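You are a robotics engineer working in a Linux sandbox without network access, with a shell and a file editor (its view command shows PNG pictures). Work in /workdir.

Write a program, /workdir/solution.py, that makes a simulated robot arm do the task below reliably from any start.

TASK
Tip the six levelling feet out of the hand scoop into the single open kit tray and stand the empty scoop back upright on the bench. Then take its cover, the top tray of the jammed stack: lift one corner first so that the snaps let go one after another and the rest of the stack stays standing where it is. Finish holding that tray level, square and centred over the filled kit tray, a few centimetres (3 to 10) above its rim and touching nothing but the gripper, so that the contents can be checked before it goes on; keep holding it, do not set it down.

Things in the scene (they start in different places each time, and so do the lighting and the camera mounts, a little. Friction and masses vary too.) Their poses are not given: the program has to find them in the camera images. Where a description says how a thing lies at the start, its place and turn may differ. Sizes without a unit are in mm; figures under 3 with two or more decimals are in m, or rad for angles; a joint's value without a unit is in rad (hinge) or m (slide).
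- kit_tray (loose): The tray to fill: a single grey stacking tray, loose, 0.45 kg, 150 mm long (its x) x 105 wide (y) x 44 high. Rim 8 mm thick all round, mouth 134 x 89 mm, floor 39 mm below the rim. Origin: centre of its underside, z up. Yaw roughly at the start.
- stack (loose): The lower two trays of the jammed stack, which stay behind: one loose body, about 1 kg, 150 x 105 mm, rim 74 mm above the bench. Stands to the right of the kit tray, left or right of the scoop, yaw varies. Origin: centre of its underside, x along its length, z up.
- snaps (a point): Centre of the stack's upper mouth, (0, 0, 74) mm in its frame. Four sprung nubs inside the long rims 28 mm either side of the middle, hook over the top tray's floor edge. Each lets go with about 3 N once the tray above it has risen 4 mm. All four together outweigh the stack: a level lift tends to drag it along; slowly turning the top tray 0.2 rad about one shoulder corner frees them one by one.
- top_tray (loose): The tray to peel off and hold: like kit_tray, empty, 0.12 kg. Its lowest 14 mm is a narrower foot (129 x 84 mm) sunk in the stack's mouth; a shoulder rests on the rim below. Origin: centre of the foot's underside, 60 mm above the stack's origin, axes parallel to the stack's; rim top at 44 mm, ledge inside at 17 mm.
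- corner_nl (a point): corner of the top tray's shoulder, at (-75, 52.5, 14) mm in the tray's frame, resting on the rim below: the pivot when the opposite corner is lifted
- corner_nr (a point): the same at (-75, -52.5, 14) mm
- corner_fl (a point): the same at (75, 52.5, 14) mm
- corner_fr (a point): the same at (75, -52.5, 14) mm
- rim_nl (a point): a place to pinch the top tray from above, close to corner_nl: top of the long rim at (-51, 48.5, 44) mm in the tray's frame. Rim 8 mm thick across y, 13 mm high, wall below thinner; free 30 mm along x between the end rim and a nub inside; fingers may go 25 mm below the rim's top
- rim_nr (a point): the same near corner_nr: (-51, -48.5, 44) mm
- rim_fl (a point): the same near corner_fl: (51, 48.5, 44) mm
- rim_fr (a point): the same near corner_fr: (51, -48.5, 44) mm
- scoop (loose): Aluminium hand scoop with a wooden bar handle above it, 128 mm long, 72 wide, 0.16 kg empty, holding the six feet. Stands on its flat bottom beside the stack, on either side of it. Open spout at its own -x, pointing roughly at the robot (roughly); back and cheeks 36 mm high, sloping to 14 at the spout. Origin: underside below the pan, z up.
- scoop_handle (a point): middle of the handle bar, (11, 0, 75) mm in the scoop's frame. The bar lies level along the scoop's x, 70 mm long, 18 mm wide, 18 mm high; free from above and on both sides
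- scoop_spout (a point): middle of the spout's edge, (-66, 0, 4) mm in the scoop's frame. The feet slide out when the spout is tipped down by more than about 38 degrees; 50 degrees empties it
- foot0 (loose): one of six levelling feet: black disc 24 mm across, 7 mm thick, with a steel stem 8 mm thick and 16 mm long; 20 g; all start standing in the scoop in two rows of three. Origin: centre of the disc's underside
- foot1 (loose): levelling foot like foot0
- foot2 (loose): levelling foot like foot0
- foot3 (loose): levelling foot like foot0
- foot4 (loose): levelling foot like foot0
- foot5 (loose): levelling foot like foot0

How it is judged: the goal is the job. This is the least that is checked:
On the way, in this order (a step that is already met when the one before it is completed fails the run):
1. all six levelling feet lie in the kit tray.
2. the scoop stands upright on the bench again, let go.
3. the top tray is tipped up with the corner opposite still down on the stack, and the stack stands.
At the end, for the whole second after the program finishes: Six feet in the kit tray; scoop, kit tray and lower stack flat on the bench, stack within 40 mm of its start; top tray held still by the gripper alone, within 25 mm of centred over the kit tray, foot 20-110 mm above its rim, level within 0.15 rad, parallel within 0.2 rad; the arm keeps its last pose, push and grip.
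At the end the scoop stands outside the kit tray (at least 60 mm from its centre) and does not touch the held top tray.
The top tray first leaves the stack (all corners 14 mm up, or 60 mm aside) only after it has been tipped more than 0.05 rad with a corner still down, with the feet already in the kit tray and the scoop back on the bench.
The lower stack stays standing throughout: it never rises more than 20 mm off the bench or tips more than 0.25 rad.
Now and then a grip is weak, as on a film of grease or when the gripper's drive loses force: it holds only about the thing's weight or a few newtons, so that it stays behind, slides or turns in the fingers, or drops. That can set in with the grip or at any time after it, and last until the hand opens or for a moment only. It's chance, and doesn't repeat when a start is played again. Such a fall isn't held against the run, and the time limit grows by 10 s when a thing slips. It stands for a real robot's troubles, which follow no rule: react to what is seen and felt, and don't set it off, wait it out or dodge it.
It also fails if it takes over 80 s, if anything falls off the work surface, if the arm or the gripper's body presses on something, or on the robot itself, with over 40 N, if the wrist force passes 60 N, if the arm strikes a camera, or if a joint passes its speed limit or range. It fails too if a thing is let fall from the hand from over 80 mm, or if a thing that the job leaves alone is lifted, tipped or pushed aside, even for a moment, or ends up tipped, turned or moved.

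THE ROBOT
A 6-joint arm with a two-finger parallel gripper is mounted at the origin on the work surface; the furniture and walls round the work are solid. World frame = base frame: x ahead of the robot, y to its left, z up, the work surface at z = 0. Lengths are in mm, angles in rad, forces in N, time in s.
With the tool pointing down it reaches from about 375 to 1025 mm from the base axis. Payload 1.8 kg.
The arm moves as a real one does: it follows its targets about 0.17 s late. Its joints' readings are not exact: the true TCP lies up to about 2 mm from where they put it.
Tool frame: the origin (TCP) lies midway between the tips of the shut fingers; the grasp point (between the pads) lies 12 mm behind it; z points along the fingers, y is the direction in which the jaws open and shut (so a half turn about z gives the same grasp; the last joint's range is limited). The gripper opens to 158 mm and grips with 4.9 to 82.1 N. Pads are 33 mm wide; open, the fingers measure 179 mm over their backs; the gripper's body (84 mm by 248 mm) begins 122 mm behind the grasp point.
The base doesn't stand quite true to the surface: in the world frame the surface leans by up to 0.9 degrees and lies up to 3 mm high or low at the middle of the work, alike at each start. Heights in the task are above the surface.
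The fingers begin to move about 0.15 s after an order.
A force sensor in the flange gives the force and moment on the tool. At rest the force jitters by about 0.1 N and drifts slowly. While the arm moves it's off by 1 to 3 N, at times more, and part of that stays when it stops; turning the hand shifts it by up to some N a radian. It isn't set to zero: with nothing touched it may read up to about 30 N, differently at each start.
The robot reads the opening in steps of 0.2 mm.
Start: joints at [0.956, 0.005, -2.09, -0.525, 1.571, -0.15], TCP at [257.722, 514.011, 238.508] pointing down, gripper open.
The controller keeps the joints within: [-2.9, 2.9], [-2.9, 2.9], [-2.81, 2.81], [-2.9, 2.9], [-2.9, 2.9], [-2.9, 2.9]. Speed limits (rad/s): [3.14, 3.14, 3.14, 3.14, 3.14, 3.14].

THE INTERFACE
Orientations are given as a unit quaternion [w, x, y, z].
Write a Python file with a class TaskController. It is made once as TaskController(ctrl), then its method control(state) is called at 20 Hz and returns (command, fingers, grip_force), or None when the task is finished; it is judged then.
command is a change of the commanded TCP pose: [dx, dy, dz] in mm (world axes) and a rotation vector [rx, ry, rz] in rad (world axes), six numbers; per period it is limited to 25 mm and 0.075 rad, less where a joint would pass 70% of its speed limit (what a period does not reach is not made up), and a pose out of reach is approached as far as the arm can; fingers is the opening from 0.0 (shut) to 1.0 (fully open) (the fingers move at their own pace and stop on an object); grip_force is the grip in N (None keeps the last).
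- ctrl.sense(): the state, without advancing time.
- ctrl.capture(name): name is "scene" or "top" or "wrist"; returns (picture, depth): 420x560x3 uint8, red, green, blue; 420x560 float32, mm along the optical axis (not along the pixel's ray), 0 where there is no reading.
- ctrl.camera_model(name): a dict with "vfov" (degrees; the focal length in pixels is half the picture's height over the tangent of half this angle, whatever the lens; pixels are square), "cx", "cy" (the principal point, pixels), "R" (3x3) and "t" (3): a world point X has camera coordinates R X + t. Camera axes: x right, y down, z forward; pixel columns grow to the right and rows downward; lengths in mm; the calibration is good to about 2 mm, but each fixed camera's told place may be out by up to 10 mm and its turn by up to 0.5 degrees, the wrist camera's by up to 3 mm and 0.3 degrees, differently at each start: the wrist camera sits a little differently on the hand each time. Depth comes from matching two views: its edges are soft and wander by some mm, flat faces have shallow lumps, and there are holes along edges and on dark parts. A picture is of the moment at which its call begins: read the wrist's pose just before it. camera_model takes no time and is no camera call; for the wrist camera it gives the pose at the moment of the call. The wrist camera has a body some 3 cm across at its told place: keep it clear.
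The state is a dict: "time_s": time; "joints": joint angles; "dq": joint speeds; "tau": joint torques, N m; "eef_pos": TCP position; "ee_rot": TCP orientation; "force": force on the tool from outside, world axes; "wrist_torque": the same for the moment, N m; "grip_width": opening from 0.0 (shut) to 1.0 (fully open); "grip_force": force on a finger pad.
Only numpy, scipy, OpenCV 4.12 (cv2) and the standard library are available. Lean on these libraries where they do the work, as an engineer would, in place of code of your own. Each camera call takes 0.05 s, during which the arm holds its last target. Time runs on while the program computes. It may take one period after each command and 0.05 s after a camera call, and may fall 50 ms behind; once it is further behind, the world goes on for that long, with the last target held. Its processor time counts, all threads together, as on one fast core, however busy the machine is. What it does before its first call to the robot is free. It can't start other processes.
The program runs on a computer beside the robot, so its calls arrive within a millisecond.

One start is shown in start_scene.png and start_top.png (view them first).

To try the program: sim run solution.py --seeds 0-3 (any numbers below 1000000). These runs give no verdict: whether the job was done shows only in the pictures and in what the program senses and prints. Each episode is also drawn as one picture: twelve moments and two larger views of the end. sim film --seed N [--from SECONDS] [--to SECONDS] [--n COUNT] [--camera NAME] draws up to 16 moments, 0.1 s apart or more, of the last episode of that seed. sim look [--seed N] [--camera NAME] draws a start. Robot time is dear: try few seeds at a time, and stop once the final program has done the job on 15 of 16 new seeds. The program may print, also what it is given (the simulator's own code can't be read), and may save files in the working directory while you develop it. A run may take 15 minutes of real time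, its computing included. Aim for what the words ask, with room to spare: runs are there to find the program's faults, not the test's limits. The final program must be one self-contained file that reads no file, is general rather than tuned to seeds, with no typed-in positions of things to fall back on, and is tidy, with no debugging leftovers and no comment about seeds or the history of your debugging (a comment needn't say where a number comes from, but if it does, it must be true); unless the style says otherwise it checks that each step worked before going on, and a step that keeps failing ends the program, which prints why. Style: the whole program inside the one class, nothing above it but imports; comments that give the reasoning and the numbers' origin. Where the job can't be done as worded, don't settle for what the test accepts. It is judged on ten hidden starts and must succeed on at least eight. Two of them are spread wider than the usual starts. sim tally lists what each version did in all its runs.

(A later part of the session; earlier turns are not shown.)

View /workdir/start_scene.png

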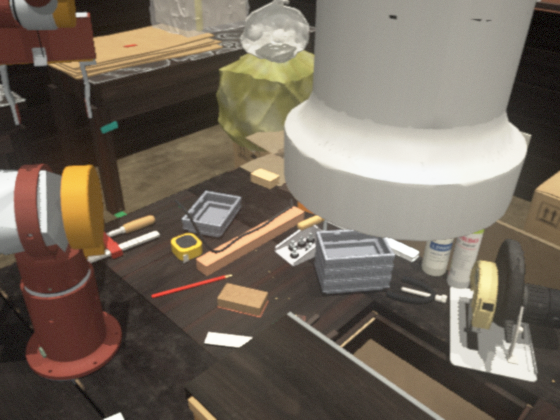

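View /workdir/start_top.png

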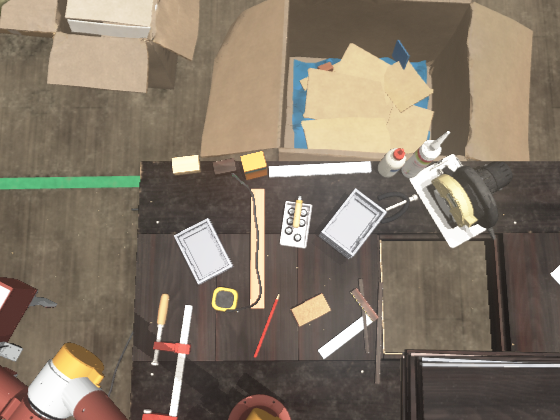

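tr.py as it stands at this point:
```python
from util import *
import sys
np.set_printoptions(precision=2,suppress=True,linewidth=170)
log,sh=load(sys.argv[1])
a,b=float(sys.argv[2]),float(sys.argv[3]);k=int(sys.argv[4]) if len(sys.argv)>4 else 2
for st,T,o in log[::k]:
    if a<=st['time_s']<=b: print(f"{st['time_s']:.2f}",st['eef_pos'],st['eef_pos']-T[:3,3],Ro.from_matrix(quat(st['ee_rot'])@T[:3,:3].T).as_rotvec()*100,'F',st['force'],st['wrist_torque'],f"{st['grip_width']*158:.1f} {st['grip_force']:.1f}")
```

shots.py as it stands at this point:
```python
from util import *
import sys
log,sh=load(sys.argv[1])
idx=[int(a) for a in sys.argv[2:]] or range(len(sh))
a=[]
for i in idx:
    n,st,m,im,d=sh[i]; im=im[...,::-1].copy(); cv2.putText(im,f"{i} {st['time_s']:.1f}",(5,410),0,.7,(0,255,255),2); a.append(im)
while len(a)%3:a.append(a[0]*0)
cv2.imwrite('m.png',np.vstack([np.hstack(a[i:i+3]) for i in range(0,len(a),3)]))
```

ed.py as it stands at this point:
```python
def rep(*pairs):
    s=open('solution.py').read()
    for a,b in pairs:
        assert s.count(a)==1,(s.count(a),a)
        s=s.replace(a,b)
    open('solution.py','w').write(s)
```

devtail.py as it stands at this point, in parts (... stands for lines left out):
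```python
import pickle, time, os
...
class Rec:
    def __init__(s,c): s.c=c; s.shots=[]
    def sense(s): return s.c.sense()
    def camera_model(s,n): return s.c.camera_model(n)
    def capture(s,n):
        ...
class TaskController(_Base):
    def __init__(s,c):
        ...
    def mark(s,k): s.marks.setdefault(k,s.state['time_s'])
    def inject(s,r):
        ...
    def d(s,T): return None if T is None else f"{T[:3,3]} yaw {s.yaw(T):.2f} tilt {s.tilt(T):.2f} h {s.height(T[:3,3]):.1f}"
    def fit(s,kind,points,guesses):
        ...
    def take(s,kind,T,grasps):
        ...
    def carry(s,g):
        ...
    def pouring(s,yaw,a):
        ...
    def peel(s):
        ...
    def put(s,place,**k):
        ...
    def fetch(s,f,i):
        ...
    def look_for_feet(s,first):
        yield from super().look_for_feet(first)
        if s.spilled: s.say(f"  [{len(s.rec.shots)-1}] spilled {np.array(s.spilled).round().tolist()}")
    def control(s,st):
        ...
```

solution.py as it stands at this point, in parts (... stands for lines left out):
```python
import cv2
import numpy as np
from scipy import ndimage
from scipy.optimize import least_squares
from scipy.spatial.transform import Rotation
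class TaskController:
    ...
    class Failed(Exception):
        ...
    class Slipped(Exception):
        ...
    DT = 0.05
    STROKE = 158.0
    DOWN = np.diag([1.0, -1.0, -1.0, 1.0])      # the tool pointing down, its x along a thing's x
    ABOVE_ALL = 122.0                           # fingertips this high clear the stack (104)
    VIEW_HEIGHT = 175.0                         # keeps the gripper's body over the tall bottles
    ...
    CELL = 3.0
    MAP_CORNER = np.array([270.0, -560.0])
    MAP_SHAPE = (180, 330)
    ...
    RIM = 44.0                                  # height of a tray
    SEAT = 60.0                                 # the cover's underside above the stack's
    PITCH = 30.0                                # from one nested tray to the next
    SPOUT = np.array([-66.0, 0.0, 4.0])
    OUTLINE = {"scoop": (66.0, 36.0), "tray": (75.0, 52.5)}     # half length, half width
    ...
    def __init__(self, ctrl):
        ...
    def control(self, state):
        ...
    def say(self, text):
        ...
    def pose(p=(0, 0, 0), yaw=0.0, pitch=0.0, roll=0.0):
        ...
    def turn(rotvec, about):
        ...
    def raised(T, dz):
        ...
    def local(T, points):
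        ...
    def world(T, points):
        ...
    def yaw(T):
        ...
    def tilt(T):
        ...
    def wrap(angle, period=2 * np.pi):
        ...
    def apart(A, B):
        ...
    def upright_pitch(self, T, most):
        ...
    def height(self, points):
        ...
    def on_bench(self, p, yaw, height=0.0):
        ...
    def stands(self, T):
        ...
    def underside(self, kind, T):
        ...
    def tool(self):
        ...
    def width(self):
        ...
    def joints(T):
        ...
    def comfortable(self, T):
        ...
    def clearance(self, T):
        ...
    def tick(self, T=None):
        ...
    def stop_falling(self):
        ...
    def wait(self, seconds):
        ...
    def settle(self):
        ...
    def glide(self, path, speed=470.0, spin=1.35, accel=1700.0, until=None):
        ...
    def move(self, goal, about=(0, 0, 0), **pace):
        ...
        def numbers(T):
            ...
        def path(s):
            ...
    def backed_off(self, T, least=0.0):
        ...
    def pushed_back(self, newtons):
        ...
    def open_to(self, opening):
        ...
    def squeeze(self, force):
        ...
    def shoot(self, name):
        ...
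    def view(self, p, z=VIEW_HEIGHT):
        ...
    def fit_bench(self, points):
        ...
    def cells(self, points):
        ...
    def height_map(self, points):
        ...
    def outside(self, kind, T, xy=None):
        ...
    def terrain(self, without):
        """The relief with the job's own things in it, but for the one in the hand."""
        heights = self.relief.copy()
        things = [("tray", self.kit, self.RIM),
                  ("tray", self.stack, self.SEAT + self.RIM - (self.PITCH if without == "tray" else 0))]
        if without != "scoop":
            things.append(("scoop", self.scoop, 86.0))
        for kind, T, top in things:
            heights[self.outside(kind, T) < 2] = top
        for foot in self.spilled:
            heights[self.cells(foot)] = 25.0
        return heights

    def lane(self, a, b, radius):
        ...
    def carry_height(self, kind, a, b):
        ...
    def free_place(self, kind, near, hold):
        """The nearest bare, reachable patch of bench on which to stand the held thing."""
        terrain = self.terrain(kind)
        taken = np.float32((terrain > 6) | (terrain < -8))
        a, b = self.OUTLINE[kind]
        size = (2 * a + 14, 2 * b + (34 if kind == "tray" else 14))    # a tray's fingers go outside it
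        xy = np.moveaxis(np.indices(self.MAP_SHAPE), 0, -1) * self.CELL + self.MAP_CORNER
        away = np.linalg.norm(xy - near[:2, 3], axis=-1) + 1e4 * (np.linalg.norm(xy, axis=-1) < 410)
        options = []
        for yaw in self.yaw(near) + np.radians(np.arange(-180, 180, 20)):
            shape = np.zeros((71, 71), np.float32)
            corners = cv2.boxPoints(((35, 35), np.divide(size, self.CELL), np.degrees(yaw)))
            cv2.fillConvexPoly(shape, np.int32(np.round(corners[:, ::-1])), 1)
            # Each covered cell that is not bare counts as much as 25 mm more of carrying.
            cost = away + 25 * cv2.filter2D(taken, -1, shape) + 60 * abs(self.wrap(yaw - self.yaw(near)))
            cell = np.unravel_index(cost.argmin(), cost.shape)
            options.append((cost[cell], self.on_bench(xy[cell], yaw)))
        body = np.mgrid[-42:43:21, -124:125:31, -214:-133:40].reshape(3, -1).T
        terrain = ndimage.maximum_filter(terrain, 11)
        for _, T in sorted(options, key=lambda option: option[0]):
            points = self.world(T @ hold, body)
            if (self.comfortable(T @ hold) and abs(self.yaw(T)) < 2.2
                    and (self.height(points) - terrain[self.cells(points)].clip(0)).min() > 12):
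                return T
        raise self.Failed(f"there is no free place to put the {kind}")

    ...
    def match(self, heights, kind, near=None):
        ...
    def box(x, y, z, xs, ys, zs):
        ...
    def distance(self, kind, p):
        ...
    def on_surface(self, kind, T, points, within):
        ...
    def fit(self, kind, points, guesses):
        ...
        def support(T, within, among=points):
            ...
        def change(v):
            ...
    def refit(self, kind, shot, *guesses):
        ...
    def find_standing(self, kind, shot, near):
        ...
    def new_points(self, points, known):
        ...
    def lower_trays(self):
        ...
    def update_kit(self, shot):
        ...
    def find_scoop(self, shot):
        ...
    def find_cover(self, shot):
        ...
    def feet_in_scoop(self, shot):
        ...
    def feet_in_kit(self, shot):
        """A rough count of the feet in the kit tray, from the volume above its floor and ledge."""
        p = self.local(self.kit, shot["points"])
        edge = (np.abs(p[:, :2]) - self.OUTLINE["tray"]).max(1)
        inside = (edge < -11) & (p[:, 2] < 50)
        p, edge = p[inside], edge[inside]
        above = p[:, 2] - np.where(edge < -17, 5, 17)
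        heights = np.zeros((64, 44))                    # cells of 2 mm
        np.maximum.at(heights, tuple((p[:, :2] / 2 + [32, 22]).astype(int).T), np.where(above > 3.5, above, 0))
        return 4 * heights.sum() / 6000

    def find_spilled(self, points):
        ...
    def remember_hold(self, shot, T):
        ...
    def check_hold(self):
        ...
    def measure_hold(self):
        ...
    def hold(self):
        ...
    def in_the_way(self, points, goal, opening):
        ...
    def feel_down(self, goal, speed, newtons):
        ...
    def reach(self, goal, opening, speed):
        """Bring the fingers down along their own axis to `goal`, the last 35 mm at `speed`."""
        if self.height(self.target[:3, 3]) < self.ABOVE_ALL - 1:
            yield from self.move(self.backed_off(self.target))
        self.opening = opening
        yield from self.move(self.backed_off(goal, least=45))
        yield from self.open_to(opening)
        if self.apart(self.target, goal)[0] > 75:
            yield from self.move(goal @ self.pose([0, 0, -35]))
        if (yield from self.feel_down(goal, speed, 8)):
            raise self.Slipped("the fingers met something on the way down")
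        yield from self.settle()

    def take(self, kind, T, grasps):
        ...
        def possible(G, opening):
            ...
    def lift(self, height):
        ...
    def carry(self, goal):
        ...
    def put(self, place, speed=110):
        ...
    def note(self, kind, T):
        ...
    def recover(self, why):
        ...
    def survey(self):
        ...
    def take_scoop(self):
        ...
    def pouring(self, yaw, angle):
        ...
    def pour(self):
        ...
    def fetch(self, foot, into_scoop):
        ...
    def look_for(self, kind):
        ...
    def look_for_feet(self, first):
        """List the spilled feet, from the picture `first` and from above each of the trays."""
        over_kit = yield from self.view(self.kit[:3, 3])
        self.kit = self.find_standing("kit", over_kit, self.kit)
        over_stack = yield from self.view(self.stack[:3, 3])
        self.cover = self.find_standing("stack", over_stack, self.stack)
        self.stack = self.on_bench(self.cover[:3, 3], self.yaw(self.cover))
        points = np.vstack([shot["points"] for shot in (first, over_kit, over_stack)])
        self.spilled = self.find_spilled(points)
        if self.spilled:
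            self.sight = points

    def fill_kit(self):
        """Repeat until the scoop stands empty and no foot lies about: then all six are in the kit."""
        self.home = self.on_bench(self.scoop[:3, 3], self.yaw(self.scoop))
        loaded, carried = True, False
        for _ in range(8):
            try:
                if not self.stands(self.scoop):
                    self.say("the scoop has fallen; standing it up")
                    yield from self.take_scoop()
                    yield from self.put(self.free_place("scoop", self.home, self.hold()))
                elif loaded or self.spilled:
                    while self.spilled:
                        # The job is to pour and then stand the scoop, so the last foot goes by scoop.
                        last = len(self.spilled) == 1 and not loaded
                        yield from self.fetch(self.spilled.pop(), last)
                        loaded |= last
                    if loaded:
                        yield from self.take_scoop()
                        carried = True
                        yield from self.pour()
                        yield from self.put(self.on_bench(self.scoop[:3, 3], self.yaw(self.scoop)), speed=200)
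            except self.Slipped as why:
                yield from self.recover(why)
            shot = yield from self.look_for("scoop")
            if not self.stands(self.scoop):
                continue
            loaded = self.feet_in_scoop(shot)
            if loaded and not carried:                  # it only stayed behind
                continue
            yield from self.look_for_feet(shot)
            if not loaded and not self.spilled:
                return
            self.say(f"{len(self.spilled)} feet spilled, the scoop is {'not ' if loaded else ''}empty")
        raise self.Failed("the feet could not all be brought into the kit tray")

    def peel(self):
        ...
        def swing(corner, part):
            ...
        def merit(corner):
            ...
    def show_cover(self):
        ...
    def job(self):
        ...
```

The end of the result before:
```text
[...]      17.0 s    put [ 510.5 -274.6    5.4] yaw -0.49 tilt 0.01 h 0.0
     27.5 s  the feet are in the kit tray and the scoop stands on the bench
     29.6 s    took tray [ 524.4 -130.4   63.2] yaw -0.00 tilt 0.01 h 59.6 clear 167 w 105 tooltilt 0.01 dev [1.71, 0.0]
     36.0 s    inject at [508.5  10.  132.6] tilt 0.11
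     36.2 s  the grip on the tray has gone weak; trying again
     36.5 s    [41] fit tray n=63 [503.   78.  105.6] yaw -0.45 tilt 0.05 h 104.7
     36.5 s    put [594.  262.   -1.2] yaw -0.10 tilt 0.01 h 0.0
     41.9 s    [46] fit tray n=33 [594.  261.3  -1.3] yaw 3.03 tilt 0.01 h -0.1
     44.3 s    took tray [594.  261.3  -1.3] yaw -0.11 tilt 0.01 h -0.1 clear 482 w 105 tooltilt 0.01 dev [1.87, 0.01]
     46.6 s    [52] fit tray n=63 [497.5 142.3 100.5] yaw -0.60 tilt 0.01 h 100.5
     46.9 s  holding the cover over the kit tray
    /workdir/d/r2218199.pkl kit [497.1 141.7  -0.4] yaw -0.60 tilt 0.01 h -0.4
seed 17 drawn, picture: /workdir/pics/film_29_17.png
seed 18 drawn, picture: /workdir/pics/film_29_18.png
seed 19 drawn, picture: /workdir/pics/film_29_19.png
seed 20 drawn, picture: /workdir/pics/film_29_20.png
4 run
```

```bash
cd /workdir; python3 tr.py d/r2218304.pkl 20.5 23.6 2; python3 tr.py d/r2218738.pkl 33.2 33.9 1;  python3 shots.py d/r2218304.pkl 2 3 28 29 30 31; cp m.png m2.png; python3 shots.py d/r2218738.pkl 35 38 44; python3 -c "
import cv2,numpy as np
cv2.imwrite('m.png',np.vstack([cv2.imread('m2.png'),cv2.imread('m.png')]))"; sim film --seed 17 --from 21.6 --to 23.8 --n 12 --camera wrist
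```

View /workdir/m.png

```text
20.54 [ 564.58 -297.4   198.23] [-1.87  7.82  1.04] [ 0.29  0.44 -2.02] F [14.21  0.23 -5.49] [0.06 0.61 0.5 ] 17.6 60.0
20.74 [ 565.5  -304.61  197.6 ] [-0.95  0.6   3.34] [ 0.2   0.17 -0.32] F [14.25  1.66 -5.97] [0.07 0.56 0.49] 17.6 60.0
20.84 [ 566.11 -305.06  196.99] [-0.34  0.15 11.26] [ 0.19  0.09 -0.08] F [13.38  1.56 -5.31] [0.13 0.57 0.48] 17.6 60.0
20.94 [ 568.23 -306.52  195.6 ] [ 1.77 -1.31 23.26] [-0.1  -0.31  0.01] F [14.76  1.73 -5.13] [0.14 0.6  0.49] 17.6 60.0
21.04 [ 570.31 -308.18  189.79] [ 3.86 -2.96 34.48] [-0.46 -0.77  0.02] F [16.    0.02 -3.07] [0.06 0.51 0.5 ] 17.6 60.0
21.14 [ 568.55 -306.73  174.13] [ 2.1  -1.52 38.01] [-0.08 -0.28  0.03] F [14.93 -1.22 -4.05] [0.18 0.62 0.52] 17.6 60.0
21.29 [ 567.95 -306.34  148.19] [ 1.5  -1.12 31.68] [ 0.13 -0.04  0.02] F [14.93  0.13 -6.38] [0.1  0.43 0.49] 17.6 60.0
21.39 [ 567.69 -306.04  134.5 ] [ 1.24 -0.83 36.3 ] [0.15 0.02 0.04] F [13.44  1.07 -4.61] [0.19 0.61 0.5 ] 17.6 60.0
21.49 [ 569.17 -307.53  119.5 ] [ 2.72 -2.31 36.69] [-0.16 -0.34  0.01] F [14.36  0.97 -5.17] [0.05 0.52 0.5 ] 17.6 60.0
21.59 [ 568.07 -306.25  100.36] [ 1.62 -1.03 28.63] [0.16 0.   0.04] F [14.25  1.11 -6.75] [0.2  0.55 0.5 ] 17.6 60.0
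21.69 [ 567.59 -306.47   84.78] [ 1.14 -1.26 18.84] [ 0.17  0.12 -0.  ] F [14.55  1.03 -6.92] [0.08 0.57 0.49] 17.6 60.0
21.84 [ 567.11 -305.93   69.52] [ 0.66 -0.71  4.32] [0.25 0.19 0.01] F [14.12  1.66 -7.32] [0.12 0.56 0.5 ] 17.6 60.0
21.94 [ 568.74 -306.96   68.44] [ 2.29 -1.75  3.24] [-0.14 -0.3   0.02] F [13.86  1.87 -0.21] [0.23 0.82 0.45] 17.6 60.0
22.04 [ 569.12 -307.23   68.3 ] [ 2.67 -2.01  3.1 ] [-0.29 -0.47  0.04] F [13.68  2.36  1.24] [0.2  0.9  0.45] 17.6 60.0
22.14 [ 569.13 -307.26   68.26] [ 2.68 -2.05  3.61] [-0.29 -0.53  0.01] F [13.37  2.45  2.19] [0.31 0.92 0.43] 17.6 60.0
22.24 [ 569.18 -307.25   68.23] [ 2.73 -2.03  5.11] [-0.31 -0.55  0.01] F [12.91  2.91  2.85] [0.37 1.02 0.41] 17.6 60.0
22.34 [ 569.53 -307.47   68.1 ] [ 3.08 -2.25  7.18] [-0.41 -0.64  0.02] F [12.37  3.86  5.04] [0.46 1.24 0.37] 17.6 60.0
22.44 [ 570.41 -308.26   67.95] [ 3.96 -3.04 -0.09] [-0.62 -0.87 -0.01] F [11.    4.93 10.42] [0.68 1.73 0.31] 17.6 60.0
22.54 [ 570.53 -308.52   68.  ] [ 4.07 -3.3  -0.04] [-0.68 -0.91 -0.01] F [11.86  3.88  9.08] [0.43 1.46 0.35] 17.6 60.0
22.64 [ 570.06 -308.51   68.33] [ 3.61 -3.29  0.29] [-0.66 -0.83  0.03] F [14.64  1.08  1.63] [-0.25  0.56  0.5 ] 17.6 60.0
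22.74 [ 569.78 -308.3    68.38] [ 3.33 -3.09  0.34] [-0.6  -0.74  0.05] F [14.95  0.58  0.9 ] [-0.43  0.34  0.55] 17.6 60.0
22.84 [ 568.37 -306.36   66.9 ] [ 1.92 -1.14 -1.14] [-0.   -0.37  0.02] F [14.26  2.4  -3.13] [0.21 0.43 0.49] 24.2 0.3
22.94 [ 565.89 -304.91   64.93] [-0.55  0.26 -4.94] [0.36 0.3  0.02] F [13.32  1.21 -5.2 ] [0.15 0.64 0.5 ] 39.2 0.0
23.04 [ 566.68 -305.85   66.99] [  0.36  -1.06 -16.17] [ 0.17 -0.01 -0.04] F [14.85  1.05 -3.7 ] [0.12 0.5  0.51] 41.2 0.0
23.14 [ 564.29 -304.41   68.95] [ -1.84  -0.19 -34.59] [ 0.53  0.51 -0.07] F [14.73  0.7  -5.67] [0.14 0.58 0.52] 41.6 0.0
23.24 [ 562.3  -302.78   79.97] [ -3.66   0.94 -41.49] [ 0.75  0.8  -0.05] F [14.43  1.55 -5.13] [0.15 0.62 0.51] 41.6 0.0
23.34 [ 563.03 -303.37   99.14] [ -2.86   0.15 -29.39] [ 0.51  0.49 -0.05] F [12.54  1.78 -6.05] [0.13 0.55 0.5 ] 41.6 0.0
23.44 [ 564.62 -304.21  117.39] [  3.66  -0.44 -16.58] [-0.18 -0.15  0.6 ] F [14.55  1.21 -1.36] [0.12 0.53 0.49] 41.6 0.0
23.54 [ 563.92 -303.99  126.2 ] [ 15.48   0.41 -21.54] [-0.97 -0.36  2.14] F [13.85  0.06 -3.84] [0.08 0.45 0.51] 41.6 0.0
33.24 [429.94 173.13  29.03] [ 0.4  -1.51 11.81] [ 0.31 -0.02 -0.23] F [-3.05 -7.67  1.19] [-0.02  0.03  0.18] 38.0 0.0
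33.29 [429.66 173.21  26.17] [ 0.12 -1.43 11.69] [ 0.3   0.03 -0.2 ] F [-1.92 -8.53  1.78] [-0.    0.01  0.17] 38.0 0.0
33.34 [429.41 173.25  23.19] [-0.14 -1.39 11.25] [ 0.29  0.08 -0.19] F [-2.6  -8.7   0.89] [-0.    0.02  0.17] 38.0 0.0
33.39 [429.2  173.26  20.2 ] [-0.34 -1.38 10.53] [ 0.28  0.12 -0.18] F [-2.8  -8.18  1.07] [-0.01  0.02  0.18] 38.0 0.0
33.44 [429.06 173.31  17.29] [-0.49 -1.33  9.58] [ 0.28  0.16 -0.17] F [-2.41 -8.47  1.03] [0.   0.01 0.17] 38.0 0.0
33.49 [428.94 173.31  14.5 ] [-0.61 -1.33  8.38] [ 0.27  0.19 -0.17] F [-2.54 -7.85  0.48] [0.01 0.01 0.15] 38.0 0.0
33.54 [428.82 173.29  11.92] [-0.72 -1.35  6.95] [ 0.27  0.21 -0.16] F [-1.6  -7.74 -0.03] [-0.02  0.    0.16] 38.0 0.0
33.59 [428.74 173.28   9.62] [-0.8  -1.36  5.36] [ 0.26  0.23 -0.16] F [-2.34 -7.4   1.01] [-0.01  0.05  0.16] 38.0 0.6
33.64 [429.67 173.3    8.39] [ 0.12 -1.34  0.  ] [ 0.25 -0.04 -0.19] F [-4.31 -7.38  8.58] [-0.27  0.68  0.07] 38.0 3.5
33.69 [430.88 173.32   7.78] [ 1.34 -1.32 -2.55] [ 0.23 -0.39 -0.19] F [-5.46 -7.76 14.85] [-0.54  1.03  0.07] 38.0 6.0
33.74 [431.57 173.32   7.43] [ 2.03 -1.32 -8.58] [ 0.24 -0.55 -0.21] F [-5.49 -7.73 16.67] [-0.56  0.94  0.06] 38.0 7.0
33.79 [431.61 173.55   7.65] [  2.07  -1.09 -17.39] [ 0.3  -0.57 -0.14] F [-2.83 -7.68  9.52] [-0.28  0.06  0.17] 38.0 3.9
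33.84 [431.06 173.6    8.16] [  1.51  -1.04 -28.65] [ 0.39 -0.41 -0.18] F [-0.53 -7.26  3.26] [ 0.05 -0.32  0.21] 38.0 1.8
33.89 [428.54 173.15   9.63] [ -1.    -1.49 -40.87] [ 0.27  0.25 -0.19] F [-2.89 -7.51 -0.07] [-0.04 -0.03  0.17] 38.0 0.0
picture: /workdir/pics/part_4_17.png
```

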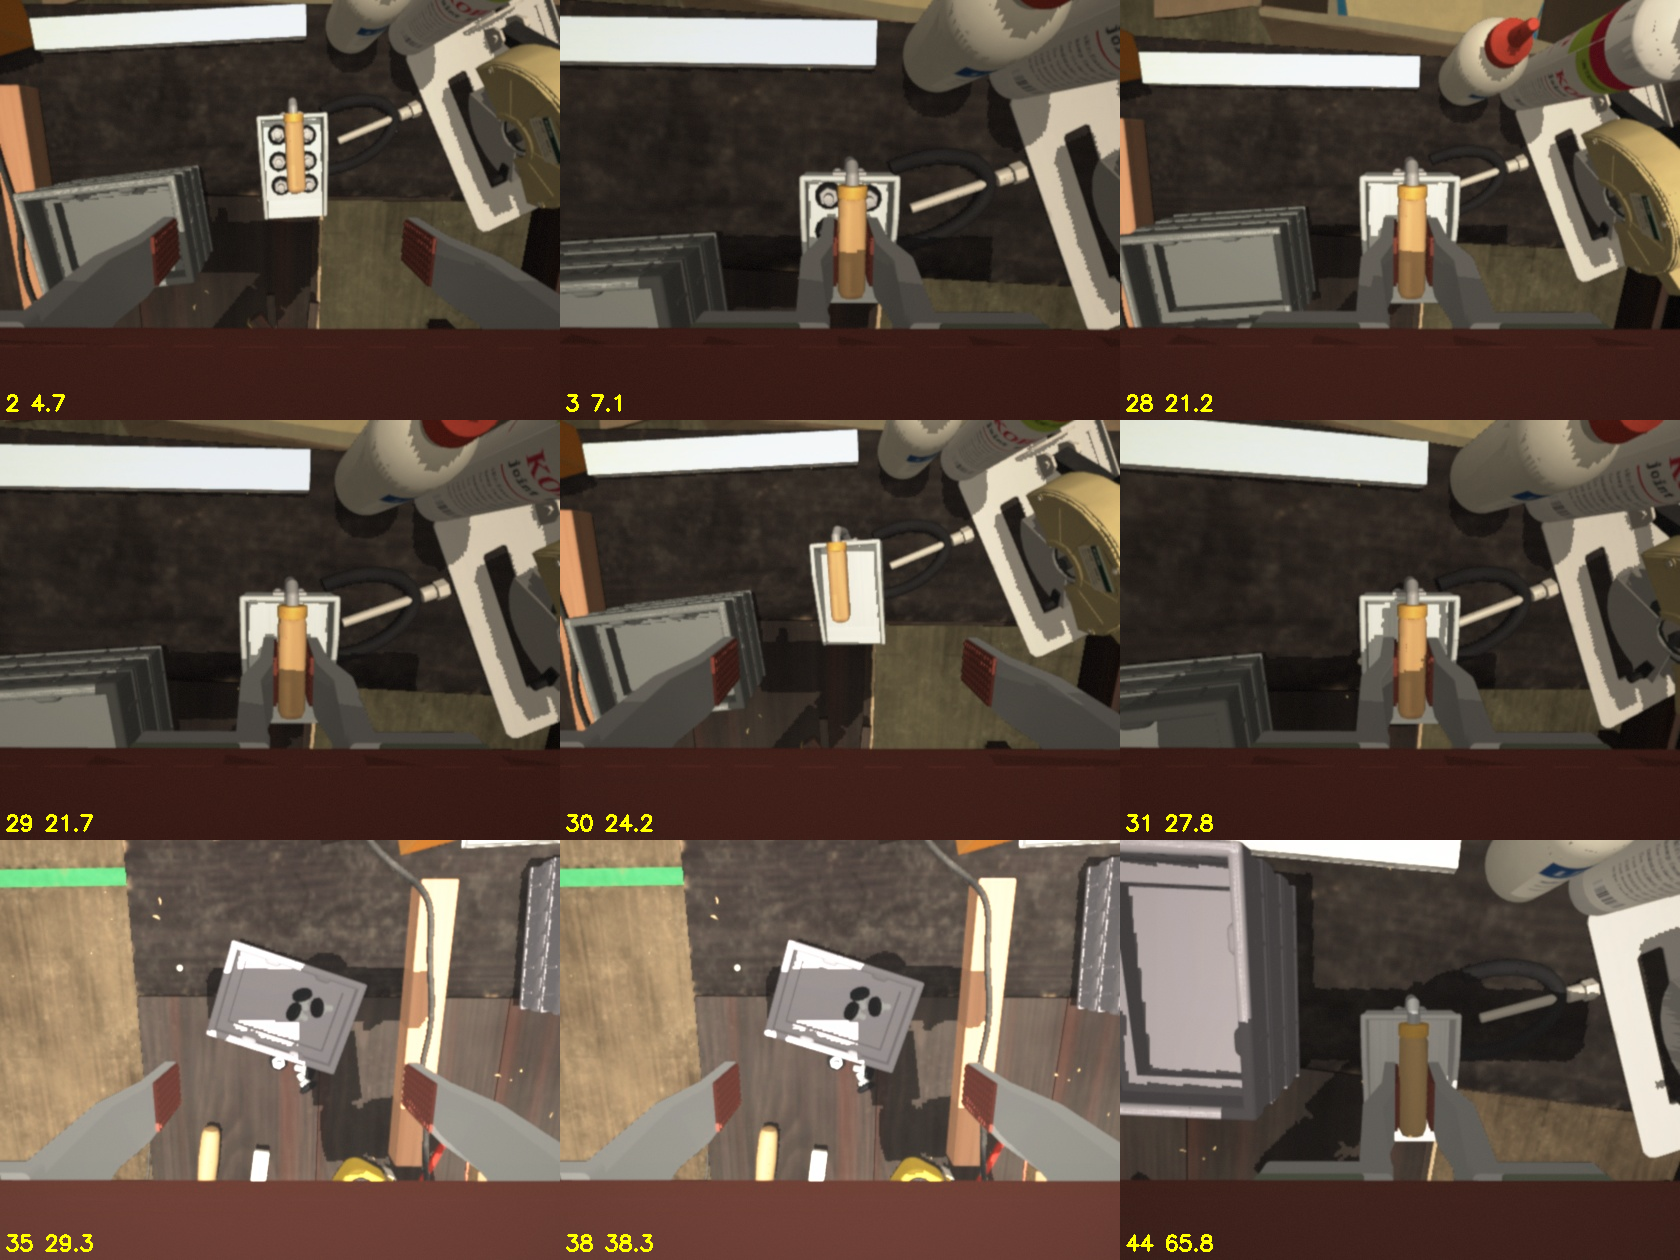

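```bash
cd /workdir; cat > e6.py <<'E'
from ed import rep
rep(
("""        size = (2 * a + 14, 2 * b + (34 if kind == "tray" else 14))    # a tray's fingers go outside it
""","""        # 15 mm all round: the relief is blank for 7 mm round where a thing stood, and the arm errs by
        # a few more. A tray has the fingers outside it as well.
        size = (2 * a + 30, 2 * b + (50 if kind == "tray" else 30))
"""),
("heights[self.outside(kind, T) < 2] = top","heights[self.outside(kind, T) < 6] = top"),
("""            if (self.comfortable(T @ hold) and abs(self.yaw(T)) < 2.2
""","""            if (self.comfortable(T @ hold) and self.clearance(T @ hold) > 25
"""),
("""self.put(self.on_bench(self.scoop[:3, 3], self.yaw(self.scoop)), speed=200)""","""self.put(self.free_place("scoop", self.home, self.hold()), speed=200)"""),
("""        if (yield from self.feel_down(goal, speed, 8)):
""","""        met = yield from self.feel_down(goal, speed, 8)
        if met and self.apart(self.target, goal)[0] > 7:    # that close, the pads can still take hold
"""),
("4 * heights.sum() / 6000","4 * heights.sum() / 5300                 # mm^3 a foot, as measured on poured heaps"),
("""        \"\"\"List the spilled feet, from the picture `first` and from above each of the trays.\"\"\"""",
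 """        \"\"\"List the spilled feet, from the picture `first` and from above both trays; count the rest.\"\"\""""),
("""            self.sight = points
""","""            self.sight = points
        return self.feet_in_kit(over_kit)
"""),
("""            yield from self.look_for_feet(shot)
            if not loaded and not self.spilled:
                return
""","""            count = yield from self.look_for_feet(shot)
            if not loaded and not self.spilled:
                if count < 3.5:                         # a heap hides part of itself: only a coarse check
                    raise self.Failed("feet are missing from the kit tray and cannot be found")
                return
"""),
)
E
python3 e6.py; sed -i 's/        yield from super().look_for_feet(first)/        n=yield from super().look_for_feet(first); s.say(f"  count {n:.1f}")/; s/^\(        if s.spilled: s.say.*\)$/\1\n        return n/' devtail.py; cat solution.py
```

```text
import cv2
import numpy as np
from scipy import ndimage
from scipy.optimize import least_squares
from scipy.spatial.transform import Rotation


class TaskController:
    """Pours the feet into the kit tray, then peels the cover off the stack and holds it over the kit.

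    The top camera finds things roughly; the wrist camera then fits a model of each to its depth
    picture, good to a millimetre or two. The job is a generator that yields one command a period.
    Poses are 4x4 matrices. Lengths are in mm, angles in rad, forces in N.
    """

    class Failed(Exception):
        """The job cannot go on: the program ends and prints why."""

    class Slipped(Exception):
        """A grasp went wrong: put down what is still held, look again and try again."""

    DT = 0.05
    STROKE = 158.0
    DOWN = np.diag([1.0, -1.0, -1.0, 1.0])      # the tool pointing down, its x along a thing's x
    ABOVE_ALL = 122.0                           # fingertips this high clear the stack (104)
    VIEW_HEIGHT = 175.0                         # keeps the gripper's body over the tall bottles

    # Height maps cover the part of the bench that the arm can reach.
    CELL = 3.0
    MAP_CORNER = np.array([270.0, -560.0])
    MAP_SHAPE = (180, 330)

    # Sizes from the task's description.
    RIM = 44.0                                  # height of a tray
    SEAT = 60.0                                 # the cover's underside above the stack's
    PITCH = 30.0                                # from one nested tray to the next
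    SPOUT = np.array([-66.0, 0.0, 4.0])
    OUTLINE = {"scoop": (66.0, 36.0), "tray": (75.0, 52.5)}     # half length, half width

    # ------------------------------------------------------------------ interface

    def __init__(self, ctrl):
        self.ctrl = ctrl
        self.state = None
        self.target = None                      # the commanded tool pose
        self.opening, self.grip = self.STROKE, 30.0
        self.held = None                        # what is in the fingers, see take()
        self.bench = np.zeros(3)                # the surface: z = a x + b y + c
        self.relief = None                      # heights of all that the job leaves alone
        self.ceiling = None                     # a point above this height was not there at the start
        self.sight = None                       # the points of the last view from above
        self.tall = None                        # points high enough to meet the gripper's body
        self.kit = self.stack = self.scoop = self.cover = None      # poses as last seen
        self.home = None                        # where the scoop stood at the start
        self.spilled = []                       # feet seen outside the kit tray and the scoop
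        self.steps = self.job()

    def control(self, state):
        self.state = state
        if self.target is None:
            self.target = self.tool()
        try:
            return next(self.steps, None)
        except self.Failed as why:
            self.say(f"stopped: {why}")
            return None

    def say(self, text):
        print(f"{self.state['time_s']:5.1f} s  {text}")

    # ------------------------------------------------------------------ poses

    @staticmethod
    def pose(p=(0, 0, 0), yaw=0.0, pitch=0.0, roll=0.0):
        T = np.eye(4)
        T[:3, :3] = Rotation.from_euler("ZYX", [yaw, pitch, roll]).as_matrix()
        T[:3, 3] = p
        return T

    @staticmethod
    def turn(rotvec, about):
        T = np.eye(4)
        T[:3, :3] = Rotation.from_rotvec(rotvec).as_matrix()
        T[:3, 3] = about - T[:3, :3] @ about
        return T

    @staticmethod
    def raised(T, dz):
        T = T.copy()
        T[2, 3] += dz
        return T

    @staticmethod
    def local(T, points):
        return (points - T[:3, 3]) @ T[:3, :3]

    @staticmethod
    def world(T, points):
        return np.asarray(points, float) @ T[:3, :3].T + T[:3, 3]

    @staticmethod
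    def yaw(T):
        return np.arctan2(T[1, 0], T[0, 0])

    @staticmethod
    def tilt(T):
        return np.arccos(np.clip(T[2, 2], -1, 1))

    @staticmethod
    def wrap(angle, period=2 * np.pi):
        return (angle + period / 2) % period - period / 2

    @staticmethod
    def apart(A, B):
        """Distance and angle between two poses."""
        return (np.linalg.norm(A[:3, 3] - B[:3, 3]),
                Rotation.from_matrix(A[:3, :3].T @ B[:3, :3]).magnitude())

    def upright_pitch(self, T, most):
        """T turned about its y until it pitches by `most` at most: the pads still lie flat on the thing."""
        pitch = np.arctan2(T[2, 0], T[2, 2])
        return T @ self.pose(pitch=pitch - np.clip(pitch, -most, most))

    def height(self, points):
        """Height above the bench, which leans a little in the robot's frame."""
        return points[..., 2] - points[..., :2] @ self.bench[:2] - self.bench[2]

    def on_bench(self, p, yaw, height=0.0):
        """The pose of a thing standing parallel to the bench at p's x and y."""
        lean = self.turn([self.bench[1], -self.bench[0], 0], np.zeros(3))
        T = self.pose([p[0], p[1], 0]) @ lean @ self.pose(yaw=yaw)
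        return self.raised(T, height - self.height(T[:3, 3]))

    def stands(self, T):
        return self.tilt(T) < 0.1 and abs(self.height(T[:3, 3])) < 4

    def underside(self, kind, T):
        """Height of the lowest corner of a thing's bounding box."""
        a, b = self.OUTLINE[kind]
        corners = [(x, y, z) for x in (-a, a) for y in (-b, b) for z in (0, 38)]
        return self.height(self.world(T, corners)).min()

    # ------------------------------------------------------------------ the arm

    def tool(self):
        state = self.ctrl.sense()
        T = np.eye(4)
        T[:3, :3] = Rotation.from_quat(np.roll(state["ee_rot"], -1)).as_matrix()
        T[:3, 3] = state["eef_pos"]
        return T

    def width(self):
        return self.state["grip_width"] * self.STROKE

    @staticmethod
    def joints(T):
        """Joint angles for a tool pose, and the height of joint 4, which hangs low when pouring.

        The link lengths were fitted to the arm's own joint and TCP readings.
        """
        base, side, upper, fore, link, hand = 304.1, 86.23, 451.74, 423.04, 199.95, 305.29
        flange = np.array([[0, -1, 0], [0, 0, -1], [1, 0, 0]])
        w = T[:3, 3] - hand * T[:3, 2]
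        q1 = np.arctan2(w[1], w[0]) - np.arcsin(min(1.0, side / np.hypot(w[0], w[1])))
        rest = Rotation.from_euler("z", -q1) * Rotation.from_matrix(T[:3, :3] @ flange.T)
        pitch, q5, q6 = rest.as_euler("YZY")
        r = w[0] * np.cos(q1) + w[1] * np.sin(q1) - link * np.sin(pitch)
        z = w[2] - base - link * np.cos(pitch)
        bend = np.arccos(np.clip((r * r + z * z - upper ** 2 - fore ** 2) / (2 * upper * fore), -1, 1))
        q2 = np.arctan2(r, z) - np.arctan2(fore * np.sin(bend), upper + fore * np.cos(bend))
        return np.array([q1, q2, -bend, pitch - q2 - bend, q5, -q6]), z + base

    def comfortable(self, T):
        """Off the joint limits and the wrist's singularity, with joint 4 well above the clutter."""
        q, wrist_z = self.joints(T)
        return (-2.68 < q[2] < -0.4 and abs(q[3]) < 2.6 and 0.35 < q[4] < 2.79 and abs(q[5]) < 2.7
                and wrist_z > 230)

    def clearance(self, T):
        """Room between the gripper's body or its camera and the tall things on the bench."""
        x, y, z = self.local(T, self.tall).T
        body = self.box(x, y, z, (-42, 42), (-124, 124), (-300, -134))
        camera = self.box(x, y, z, (55, 95), (-30, 10), (-247, -207))
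        return np.minimum(body, camera).min(initial=999.0)

    def tick(self, T=None):
        """One period: command the pose T, then feel whether the held thing is still there."""
        step = np.zeros(6)
        if T is not None:
            step[:3] = T[:3, 3] - self.target[:3, 3]
            step[3:] = Rotation.from_matrix(T[:3, :3] @ self.target[:3, :3].T).as_rotvec()
            self.target = T
        yield step, self.opening / self.STROKE, self.grip
        if self.held and self.held["watched"]:
            if self.width() < self.held["width"] - 5:
                raise self.Slipped(f"the {self.held['kind']} has left the fingers")
            if self.state["grip_force"] < self.held["force"] / 3:
                raise self.Slipped(f"the grip on the {self.held['kind']} has gone weak")

    def stop_falling(self):
        """On the way down the target runs ahead of the arm: take it back up to where the arm is."""
        z = self.tool()[2, 3]
        while z - self.target[2, 3] > 0.1:
            yield from self.tick(self.raised(self.target, min(20.0, z - self.target[2, 3])))

    def wait(self, seconds):
        for _ in range(round(seconds / self.DT)):
            yield from self.tick()

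    def settle(self):
        """Wait out the arm's lag, then until it is still."""
        yield from self.wait(0.25)
        for _ in range(12):
            if np.abs(self.state["dq"]).max() < 0.015:
                break
            yield from self.tick()

    def glide(self, path, speed=470.0, spin=1.35, accel=1700.0, until=None):
        """Follow path(0..1) with a cosine speed profile. True if until() cut the move short.

        The controller drops what passes 500 mm/s, 1.5 rad/s or 2.2 rad/s at a joint, so stay below.
        """
        poses = [path(s) for s in np.linspace(0, 1, 7)]
        length, angle = 6 * np.max([self.apart(a, b) for a, b in zip(poses, poses[1:])], axis=0)
        swing = 6 * np.abs(np.diff([self.joints(T)[0] for T in poses], axis=0)).max()
        seconds = np.pi * max(length / speed / 2, angle / spin / 2, swing / 1.8 / 2,
                              np.sqrt(length / accel / 2), np.sqrt(angle / 4.0 / 2))
        n = max(1, int(np.ceil(seconds / self.DT)))
        for i in range(1, n + 1):
            yield from self.tick(path((1 - np.cos(np.pi * i / n)) / 2))
            if until and until():
                return True
            if i % 10 == 0:                     # a look costs one period, so only twice a second
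                self.check_hold()
        return False

    def move(self, goal, about=(0, 0, 0), **pace):
        """Go to a tool pose so that the tool-frame point `about` travels in a straight line."""
        def numbers(T):
            yaw, pitch, roll = Rotation.from_matrix((T @ self.DOWN)[:3, :3]).as_euler("ZYX")
            q1 = self.joints(T)[0][0]           # yaw is unwrapped the way joint 6 has to turn
            return np.array([*self.world(T, about), q1 + self.wrap(yaw - q1), pitch, roll])

        def path(s):
            v = a + s * (b - a)
            return self.pose(v[:3], *v[3:]) @ back

        a, b = numbers(self.target), numbers(goal)
        back = self.DOWN @ self.pose(-np.asarray(about, float))
        return (yield from self.glide(path, **pace))

    def backed_off(self, T, least=0.0):
        """T drawn back along the fingers until their tips are above everything."""
        back = (self.ABOVE_ALL - self.height(T[:3, 3])) / max(0.4, -T[2, 2])
        return T @ self.pose([0, 0, -max(least, back)])

    def pushed_back(self, newtons):
        """A test for contact from below. The sensor has no zero, so it counts from now."""
        rest = self.state["force"][2]
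        return lambda: self.state["force"][2] - rest > newtons

    def open_to(self, opening):
        self.held, self.opening = None, opening
        for _ in range(30):
            yield from self.tick()
            if abs(self.width() - opening) < 3:
                return

    def squeeze(self, force):
        self.opening, self.grip = 0.0, force
        yield from self.wait(0.25)
        widths = []
        for _ in range(30):
            yield from self.tick()
            widths.append(self.width())
            if len(widths) > 3 and abs(widths[-4] - widths[-1]) < 0.3:
                break
        return widths[-1]

    # ------------------------------------------------------------------ pictures and maps

    def shoot(self, name):
        """World points with their colours and pixel numbers, less the hand and the smeared edges."""
        tool, cam = self.tool(), self.ctrl.camera_model(name)
        picture, depth = self.ctrl.capture(name)
        good = depth > 0
        if name == "wrist":
            good &= np.hypot(*np.gradient(depth)) < 5
        v, u = np.nonzero(good)
        d = depth[good]
        focal = depth.shape[0] / 2 / np.tan(np.radians(cam["vfov"]) / 2)
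        rays = np.column_stack([(u - cam["cx"]) / focal * d, (v - cam["cy"]) / focal * d, d])
        points = (rays - cam["t"]) @ np.asarray(cam["R"])
        keep = (self.height(points) > -40) & (points[:, 0] > self.MAP_CORNER[0])
        if name == "wrist":
            x, y, z = self.local(tool, points).T
            behind_pad = np.abs(y) - self.width() / 2
            keep &= ~((np.abs(x) < 24) & (z < 6) & (behind_pad > -2) & (behind_pad < 22))
            keep &= z > (-60 if self.held else 6)
        return dict(points=points[keep], colours=picture[good][keep], tool=tool, depth=depth,
                    pixels=np.flatnonzero(good)[keep])

    def view(self, p, z=VIEW_HEIGHT):
        """A wrist picture of the place p from above, with the fingers out of the way."""
        if self.height(self.target[:3, 3]) < self.ABOVE_ALL - 1:
            yield from self.move(self.backed_off(self.target))
        self.opening = self.STROKE
        # The camera sits on the hand's far side: stopping 35 short centres p in the picture.
        xy = np.array([p[0] - 35, p[1]])
        xy *= max(1.0, 400 / np.linalg.norm(xy))
        yield from self.move(self.pose([*xy, z]) @ self.DOWN)
        yield from self.settle()
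        shot = self.shoot("wrist")
        self.sight = shot["points"]
        self.target = shot["tool"]                      # free and at rest, the arm shows its true target
        return shot

    def fit_bench(self, points):
        p = points[np.abs(points[:, 2]) < 25][::15]
        A = np.column_stack([p[:, :2], np.ones(len(p))])
        self.bench = least_squares(lambda c: A @ c - p[:, 2], [0, 0, np.median(p[:, 2])], jac=lambda c: A,
                                   loss="cauchy", f_scale=1.5, x_scale=[0.01, 0.01, 3]).x

    def cells(self, points):
        cell = np.round((points[..., :2] - self.MAP_CORNER) / self.CELL).astype(int)
        return tuple(np.clip(cell, 0, np.array(self.MAP_SHAPE) - 1).T)

    def height_map(self, points):
        """The greatest height in each cell; -inf where nothing was seen."""
        heights = np.full(self.MAP_SHAPE, -np.inf)
        np.maximum.at(heights, self.cells(points), self.height(points))
        return heights

    def outside(self, kind, T, xy=None):
        """How far the points xy (all the map's cells if None) lie outside a standing thing's outline."""
        if xy is None:
            xy = np.moveaxis(np.indices(self.MAP_SHAPE), 0, -1) * self.CELL + self.MAP_CORNER
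        return (np.abs((xy - T[:2, 3]) @ T[:2, :2]) - self.OUTLINE[kind]).max(-1)
< truncated lines 339-769 >
...elf.shoot("top")["points"]
        self.fit_bench(top)
        coarse = self.height_map(top)
        rough = {}
        for kind in ("kit", "scoop", "stack"):
            rough[kind], score = self.match(coarse, kind)
            if score < 0.25:
                raise self.Failed(f"the top camera does not show the {kind}")
        top[:, 2] = self.height(top)

        first = yield from self.view(rough["kit"][:3, 3])
        self.fit_bench(first["points"])
        self.kit = self.find_standing("kit", first, rough["kit"])
        second = yield from self.view(rough["scoop"][:3, 3])
        both = np.vstack([first["points"], second["points"]])
        self.fit_bench(both)
        self.scoop = self.find_standing("scoop", second, rough["scoop"])

        # The two things seen by both cameras give the top camera's error.
        error = (self.kit - rough["kit"] + self.scoop - rough["scoop"])[:2, 3] / 2
        top[:, :2] += error
        top[:, 2] += top[:, :2] @ self.bench[:2] + self.bench[2]
        self.tall = top[(top[:, 2] > 125) & (top[:, 2] < 340) & (top[:, 1] < self.kit[1, 3])]
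        guess = self.on_bench(rough["stack"][:2, 3] + error, self.yaw(rough["stack"]), self.SEAT)
        self.cover = self.refit("tray", second, guess)
        if self.cover is None:                          # partly hidden from here; seen again before use
            self.cover = guess
        self.stack = self.on_bench(self.cover[:3, 3], self.yaw(self.cover))

        # Relief: the wrist camera's where it has seen, else the top camera's, without the job's things.
        fine, coarse = self.height_map(both), ndimage.median_filter(self.height_map(top), 3)
        for kind, T in (("tray", self.kit), ("tray", self.stack), ("scoop", self.scoop)):
            outside = self.outside(kind, T)
            fine[outside < 7], coarse[outside < 16] = 0.0, 0.0
        self.relief = np.where(np.isfinite(fine), fine, np.maximum(coarse, -40.0))
        # Where only the top camera has seen, allow for its blur; near the bench's edges it smears
        # things into the floor below, so that nothing there can be called new.
        vague = ndimage.uniform_filter(np.isfinite(fine) * 1.0, 5) < 0.5
        self.ceiling = np.where(vague, ndimage.maximum_filter(self.relief, 9).clip(0) + 6,
                                ndimage.maximum_filter(self.relief, 5).clip(0) + 4)
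        self.ceiling[vague & (ndimage.minimum_filter(self.relief, 17) < -20)] = np.inf

    def take_scoop(self):
        """Pinch the bar 25 mm up the pads, over the centre of mass, the tips clear of the feet."""
        bar = self.upright_pitch(self.scoop @ self.pose([0, 0, 75]), 0.2)
        grasps = [(bar @ self.pose([x, 0, -depth], flip) @ self.DOWN, 18.0, opening)
                  for flip in (0, np.pi) for depth, opening in ((25, 44), (12, 32)) for x in (9, 0)]
        yield from self.take("scoop", self.scoop, grasps)
        # A short first lift shows a weak grip while the scoop has nowhere to fall.
        yield from self.move(self.raised(self.target, 10), accel=400)
        yield from self.wait(0.2)
        self.check_hold()

    def pouring(self, yaw, angle):
        """The scoop tipped by `angle`, its spout 12 mm above the rim.

        The feet leave with some speed, so the spout stays short of the tray's middle, by about half
        the way to the wall behind it.
        """
        heading = yaw - self.yaw(self.kit)
        spout = self.world(self.kit, [32 * np.cos(heading), 19 * np.sin(heading), self.RIM + 12])
        return self.pose(spout, yaw, -angle) @ self.pose(-self.SPOUT)

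    def pour(self):
        """Tip the held scoop to 58 degrees (50 empties it) about its spout."""
        full, hold = np.radians(58), self.hold()
        spout = self.world(self.held["pose"], self.SPOUT)
        # Along the tray there is most room for the feet, but tipping towards the base folds the arm
        # up; among the headings that suit the arm take one near the long axis that needs little turn.
        start = self.yaw(self.scoop)
        yaws = [yaw for yaw in self.yaw(self.kit) + np.radians(np.arange(0, 360, 10))
                if all(self.comfortable(self.pouring(yaw, a) @ hold) for a in (0, full / 2, full))]
        if not yaws:
            raise self.Failed("the arm cannot tip the scoop over the kit tray")
        yaw = min(yaws, key=lambda y: np.sin(y - self.yaw(self.kit)) ** 2 + 0.2 * abs(self.wrap(y - start)))
        yield from self.carry(self.pouring(yaw, 0))
        yield from self.move(self.pouring(yaw, 0.3) @ hold, about=spout, accel=700)
        self.check_hold()
        yield from self.move(self.pouring(yaw, full) @ hold, about=spout, spin=0.5)
        yield from self.wait(0.8)
        self.check_hold()
        yield from self.move(self.raised(self.pouring(yaw, 0), 30) @ hold, about=spout)

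    def fetch(self, foot, into_scoop):
        """Pick up one spilled foot and lay it in the kit tray, or in the scoop."""
        near = self.sight[np.linalg.norm(self.sight[:, :2] - foot[:2], axis=1) < 60]
        upright = [self.pose(foot + [0, 0, 3], yaw) @ self.pose([x, 0, 0]) @ self.DOWN
                   for yaw in np.arange(-1.57, 1.57, 0.2) for x in (0, -8, 8)]
        # Close to the base the hand has to lean, which dips one corner of each pad by 6 mm.
        leaning = [self.pose(foot + [0, 0, 8], np.arctan2(foot[1], foot[0]) + yaw, 0.35)
                   @ self.pose([-6, 0, 0]) @ self.DOWN for yaw in (-0.6, -0.3, 0, 0.3, 0.6)]
        grasps = [G for G in upright if self.comfortable(G)] or [G for G in leaning if self.comfortable(G)]
        if not grasps:
            raise self.Failed("a foot has fallen out of the arm's reach")
        grasp = min(grasps, key=lambda G: self.in_the_way(near, G, 38.0) + 3 * abs(self.yaw(G))
                    + np.linalg.norm(G[:2, 3] - foot[:2]))
        yield from self.reach(grasp, 38.0, 60)
        width = yield from self.squeeze(25.0)
        if width < 5:
            raise self.Slipped("the fingers missed a foot")
        self.held = dict(kind="foot", width=9.0, force=0.0, watched=True)   # it may turn from disc to stem
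        if into_scoop:          # leaning, so that the tips reach in under the end of the handle
            drop = self.scoop @ self.pose([-32, 0, 12], pitch=-0.3) @ self.DOWN
        else:                   # just above the feet that are there already
            drop = self.pose(self.world(self.kit, [0, 0, 36]), self.yaw(grasp)) @ self.DOWN
        yield from self.move(self.backed_off(self.target))
        yield from self.move(self.backed_off(drop))
        yield from self.move(drop @ self.pose([0, 0, -15]))
        yield from self.feel_down(drop, 60, 6)
        yield from self.wait(0.15)
        yield from self.open_to(max(self.width() + 8, 32.0))

    def look_for(self, kind):
        """Find the scoop or the cover near where it was last known, from up to three places."""
        find, last = (self.find_scoop, self.scoop) if kind == "scoop" else (self.find_cover, self.cover)
        for aside in (0, 70, -70):
            # It lies no higher than where it was let go, but that may be on top of the stack.
            shot = yield from self.view(last[:3, 3] + [0, aside, 0], max(self.VIEW_HEIGHT, last[2, 3] + 105))
            T = find(shot)
            if T is not None:
                self.note(kind, T)
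                return shot
        raise self.Failed(f"the {kind} has fallen where it cannot be made out")

    def look_for_feet(self, first):
        """List the spilled feet, from the picture `first` and from above both trays; count the rest."""
        over_kit = yield from self.view(self.kit[:3, 3])
        self.kit = self.find_standing("kit", over_kit, self.kit)
        over_stack = yield from self.view(self.stack[:3, 3])
        self.cover = self.find_standing("stack", over_stack, self.stack)
        self.stack = self.on_bench(self.cover[:3, 3], self.yaw(self.cover))
        points = np.vstack([shot["points"] for shot in (first, over_kit, over_stack)])
        self.spilled = self.find_spilled(points)
        if self.spilled:
            self.sight = points
        return self.feet_in_kit(over_kit)

    def fill_kit(self):
        """Repeat until the scoop stands empty and no foot lies about: then all six are in the kit."""
        self.home = self.on_bench(self.scoop[:3, 3], self.yaw(self.scoop))
        loaded, carried = True, False
        for _ in range(8):
            try:
                if not self.stands(self.scoop):
                    self.say("the scoop has fallen; standing it up")
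                    yield from self.take_scoop()
                    yield from self.put(self.free_place("scoop", self.home, self.hold()))
                elif loaded or self.spilled:
                    while self.spilled:
                        # The job is to pour and then stand the scoop, so the last foot goes by scoop.
                        last = len(self.spilled) == 1 and not loaded
                        yield from self.fetch(self.spilled.pop(), last)
                        loaded |= last
                    if loaded:
                        yield from self.take_scoop()
                        carried = True
                        yield from self.pour()
                        yield from self.put(self.free_place("scoop", self.home, self.hold()), speed=200)
            except self.Slipped as why:
                yield from self.recover(why)
            shot = yield from self.look_for("scoop")
            if not self.stands(self.scoop):
                continue
            loaded = self.feet_in_scoop(shot)
            if loaded and not carried:                  # it only stayed behind
                continue
            count = yield from self.look_for_feet(shot)
            if not loaded and not self.spilled:
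                if count < 3.5:                         # a heap hides part of itself: only a coarse check
                    raise self.Failed("feet are missing from the kit tray and cannot be found")
                return
            self.say(f"{len(self.spilled)} feet spilled, the scoop is {'not ' if loaded else ''}empty")
        raise self.Failed("the feet could not all be brought into the kit tray")

    def peel(self):
        """Turn the held cover about one shoulder corner until all four snaps have let go."""
        self.held["seated"] = True
        start, T = self.target, self.target @ self.held["pose"]
        angle = max(0.06, 0.22 - self.tilt(T))

        def swing(corner, part):
            # Raising the cover along this slant puts the nubs 130, 98, 80 and 48 mm from the axis,
            # so that they go one by one.
            axis = T[:3, :3] @ [-corner[1] * np.sin(0.42), corner[0] * np.cos(0.42), 0]
            return self.turn(part * angle * axis, self.world(T, [75 * corner[0], 52.5 * corner[1], 14]))

        def merit(corner):
            if self.tilt(T) > 0.05:                     # already tipped by an earlier try: go on that way
                return -self.world(T, [75 * corner[0], 52.5 * corner[1], 0])[2]
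            end = swing(corner, 1) @ start              # the hand leans towards the pivot
            return min(self.clearance(end), 60) + 100 * self.comfortable(end) - 0.1 * np.hypot(*end[:2, 3])

        corner = max([(-1, 1), (-1, -1), (1, 1), (1, -1)], key=merit)
        sink, periods = 0.0, 60
        for i in range(1, periods + 1):
            # Lean on the pivot with about 4 N: it stays down, and helps to hold the stack down.
            push = self.state["force"][2] - self.held["rest"]
            sink = np.clip(sink + 0.02 * (4 - push), -1.5, 3.5)
            yield from self.tick(self.raised(swing(corner, (1 - np.cos(np.pi * i / periods)) / 2) @ start, -sink))
            if i % 15 == 0:
                self.check_hold()
        yield from self.wait(0.3)
        self.check_hold()
        # The cover weighs 1.2 N and the stack 10 N: a short lift tells whether it is free.
        yield from self.move(self.raised(self.target, 6 + sink), speed=25)
        yield from self.settle()
        if self.held["rest"] - self.state["force"][2] > 6:
            yield from self.move(start, speed=30, spin=0.3)
            raise self.Slipped("the snaps have not let go")
        self.check_hold()
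        self.held["seated"] = False
        yield from self.move(self.raised(self.target, 22), speed=80)

    def show_cover(self):
        """Take the cover and hold it level, square and centred 55 mm above the kit tray's rim."""
        T = self.cover
        # Gripped across both long rims the cover hangs in balance, and the pads, which are wider than
        # the gap beside a nub, stay outside. The tips end 9 mm above the rim of the tray below.
        if abs(self.yaw(T)) > np.pi / 2:
            T = T @ self.pose(yaw=np.pi)
        # If it has fallen against something, pinch the middle of a rim instead.
        places = [((x, 0, 35), 0, 105.0) for x in (0, -15, 15, -30, 30, -45, 45)]
        places += [((0, y, 37), 0, 8.0) for y in (-48.5, 48.5)]
        places += [((x, 0, 37), yaw, 8.0) for x in (-71, 71) for yaw in (-np.pi / 2, np.pi / 2)]
        grasps = [(self.upright_pitch(T @ self.pose(p, yaw), 0.25) @ self.pose([0, 0, -12]) @ self.DOWN,
                   size, size + 24) for p, yaw, size in places]
        yield from self.take("tray", T, grasps)
        seats = (self.raised(self.stack, self.SEAT), self.raised(self.kit, self.PITCH))
        if any(np.linalg.norm(T[:3, 3] - seat[:3, 3]) < 16 for seat in seats):
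            yield from self.peel()
        yaw = self.yaw(T) + self.wrap(self.yaw(self.kit) - self.yaw(T), np.pi)
        goal = self.on_bench(self.kit[:3, 3], yaw, self.RIM + 55)
        if not self.comfortable(goal @ self.hold()):
            goal = goal @ self.pose(yaw=np.pi)
        yield from self.carry(goal)
        for _ in range(3):
            yield from self.move(goal @ self.hold(), accel=700)
            yield from self.settle()
            self.check_hold()
            T = self.measure_hold()
            if T is None:
                raise self.Slipped("the cover is not seen in the hand")
            off, askew = self.apart(T, goal)
            if off < 6 and askew < 0.04:
                yield from self.tick()                  # a last feel of the grip
                return
        raise self.Failed("the cover cannot be brought over the kit tray")

    def job(self):
        yield from self.survey()
        yield from self.fill_kit()
        self.say("the feet are in the kit tray and the scoop stands on the bench")
        for _ in range(5):
            try:
                yield from self.show_cover()
                self.say("holding the cover over the kit tray")
                return
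            except self.Slipped as why:
                yield from self.recover(why)
                yield from self.look_for("tray")
        raise self.Failed("the cover keeps slipping")
```

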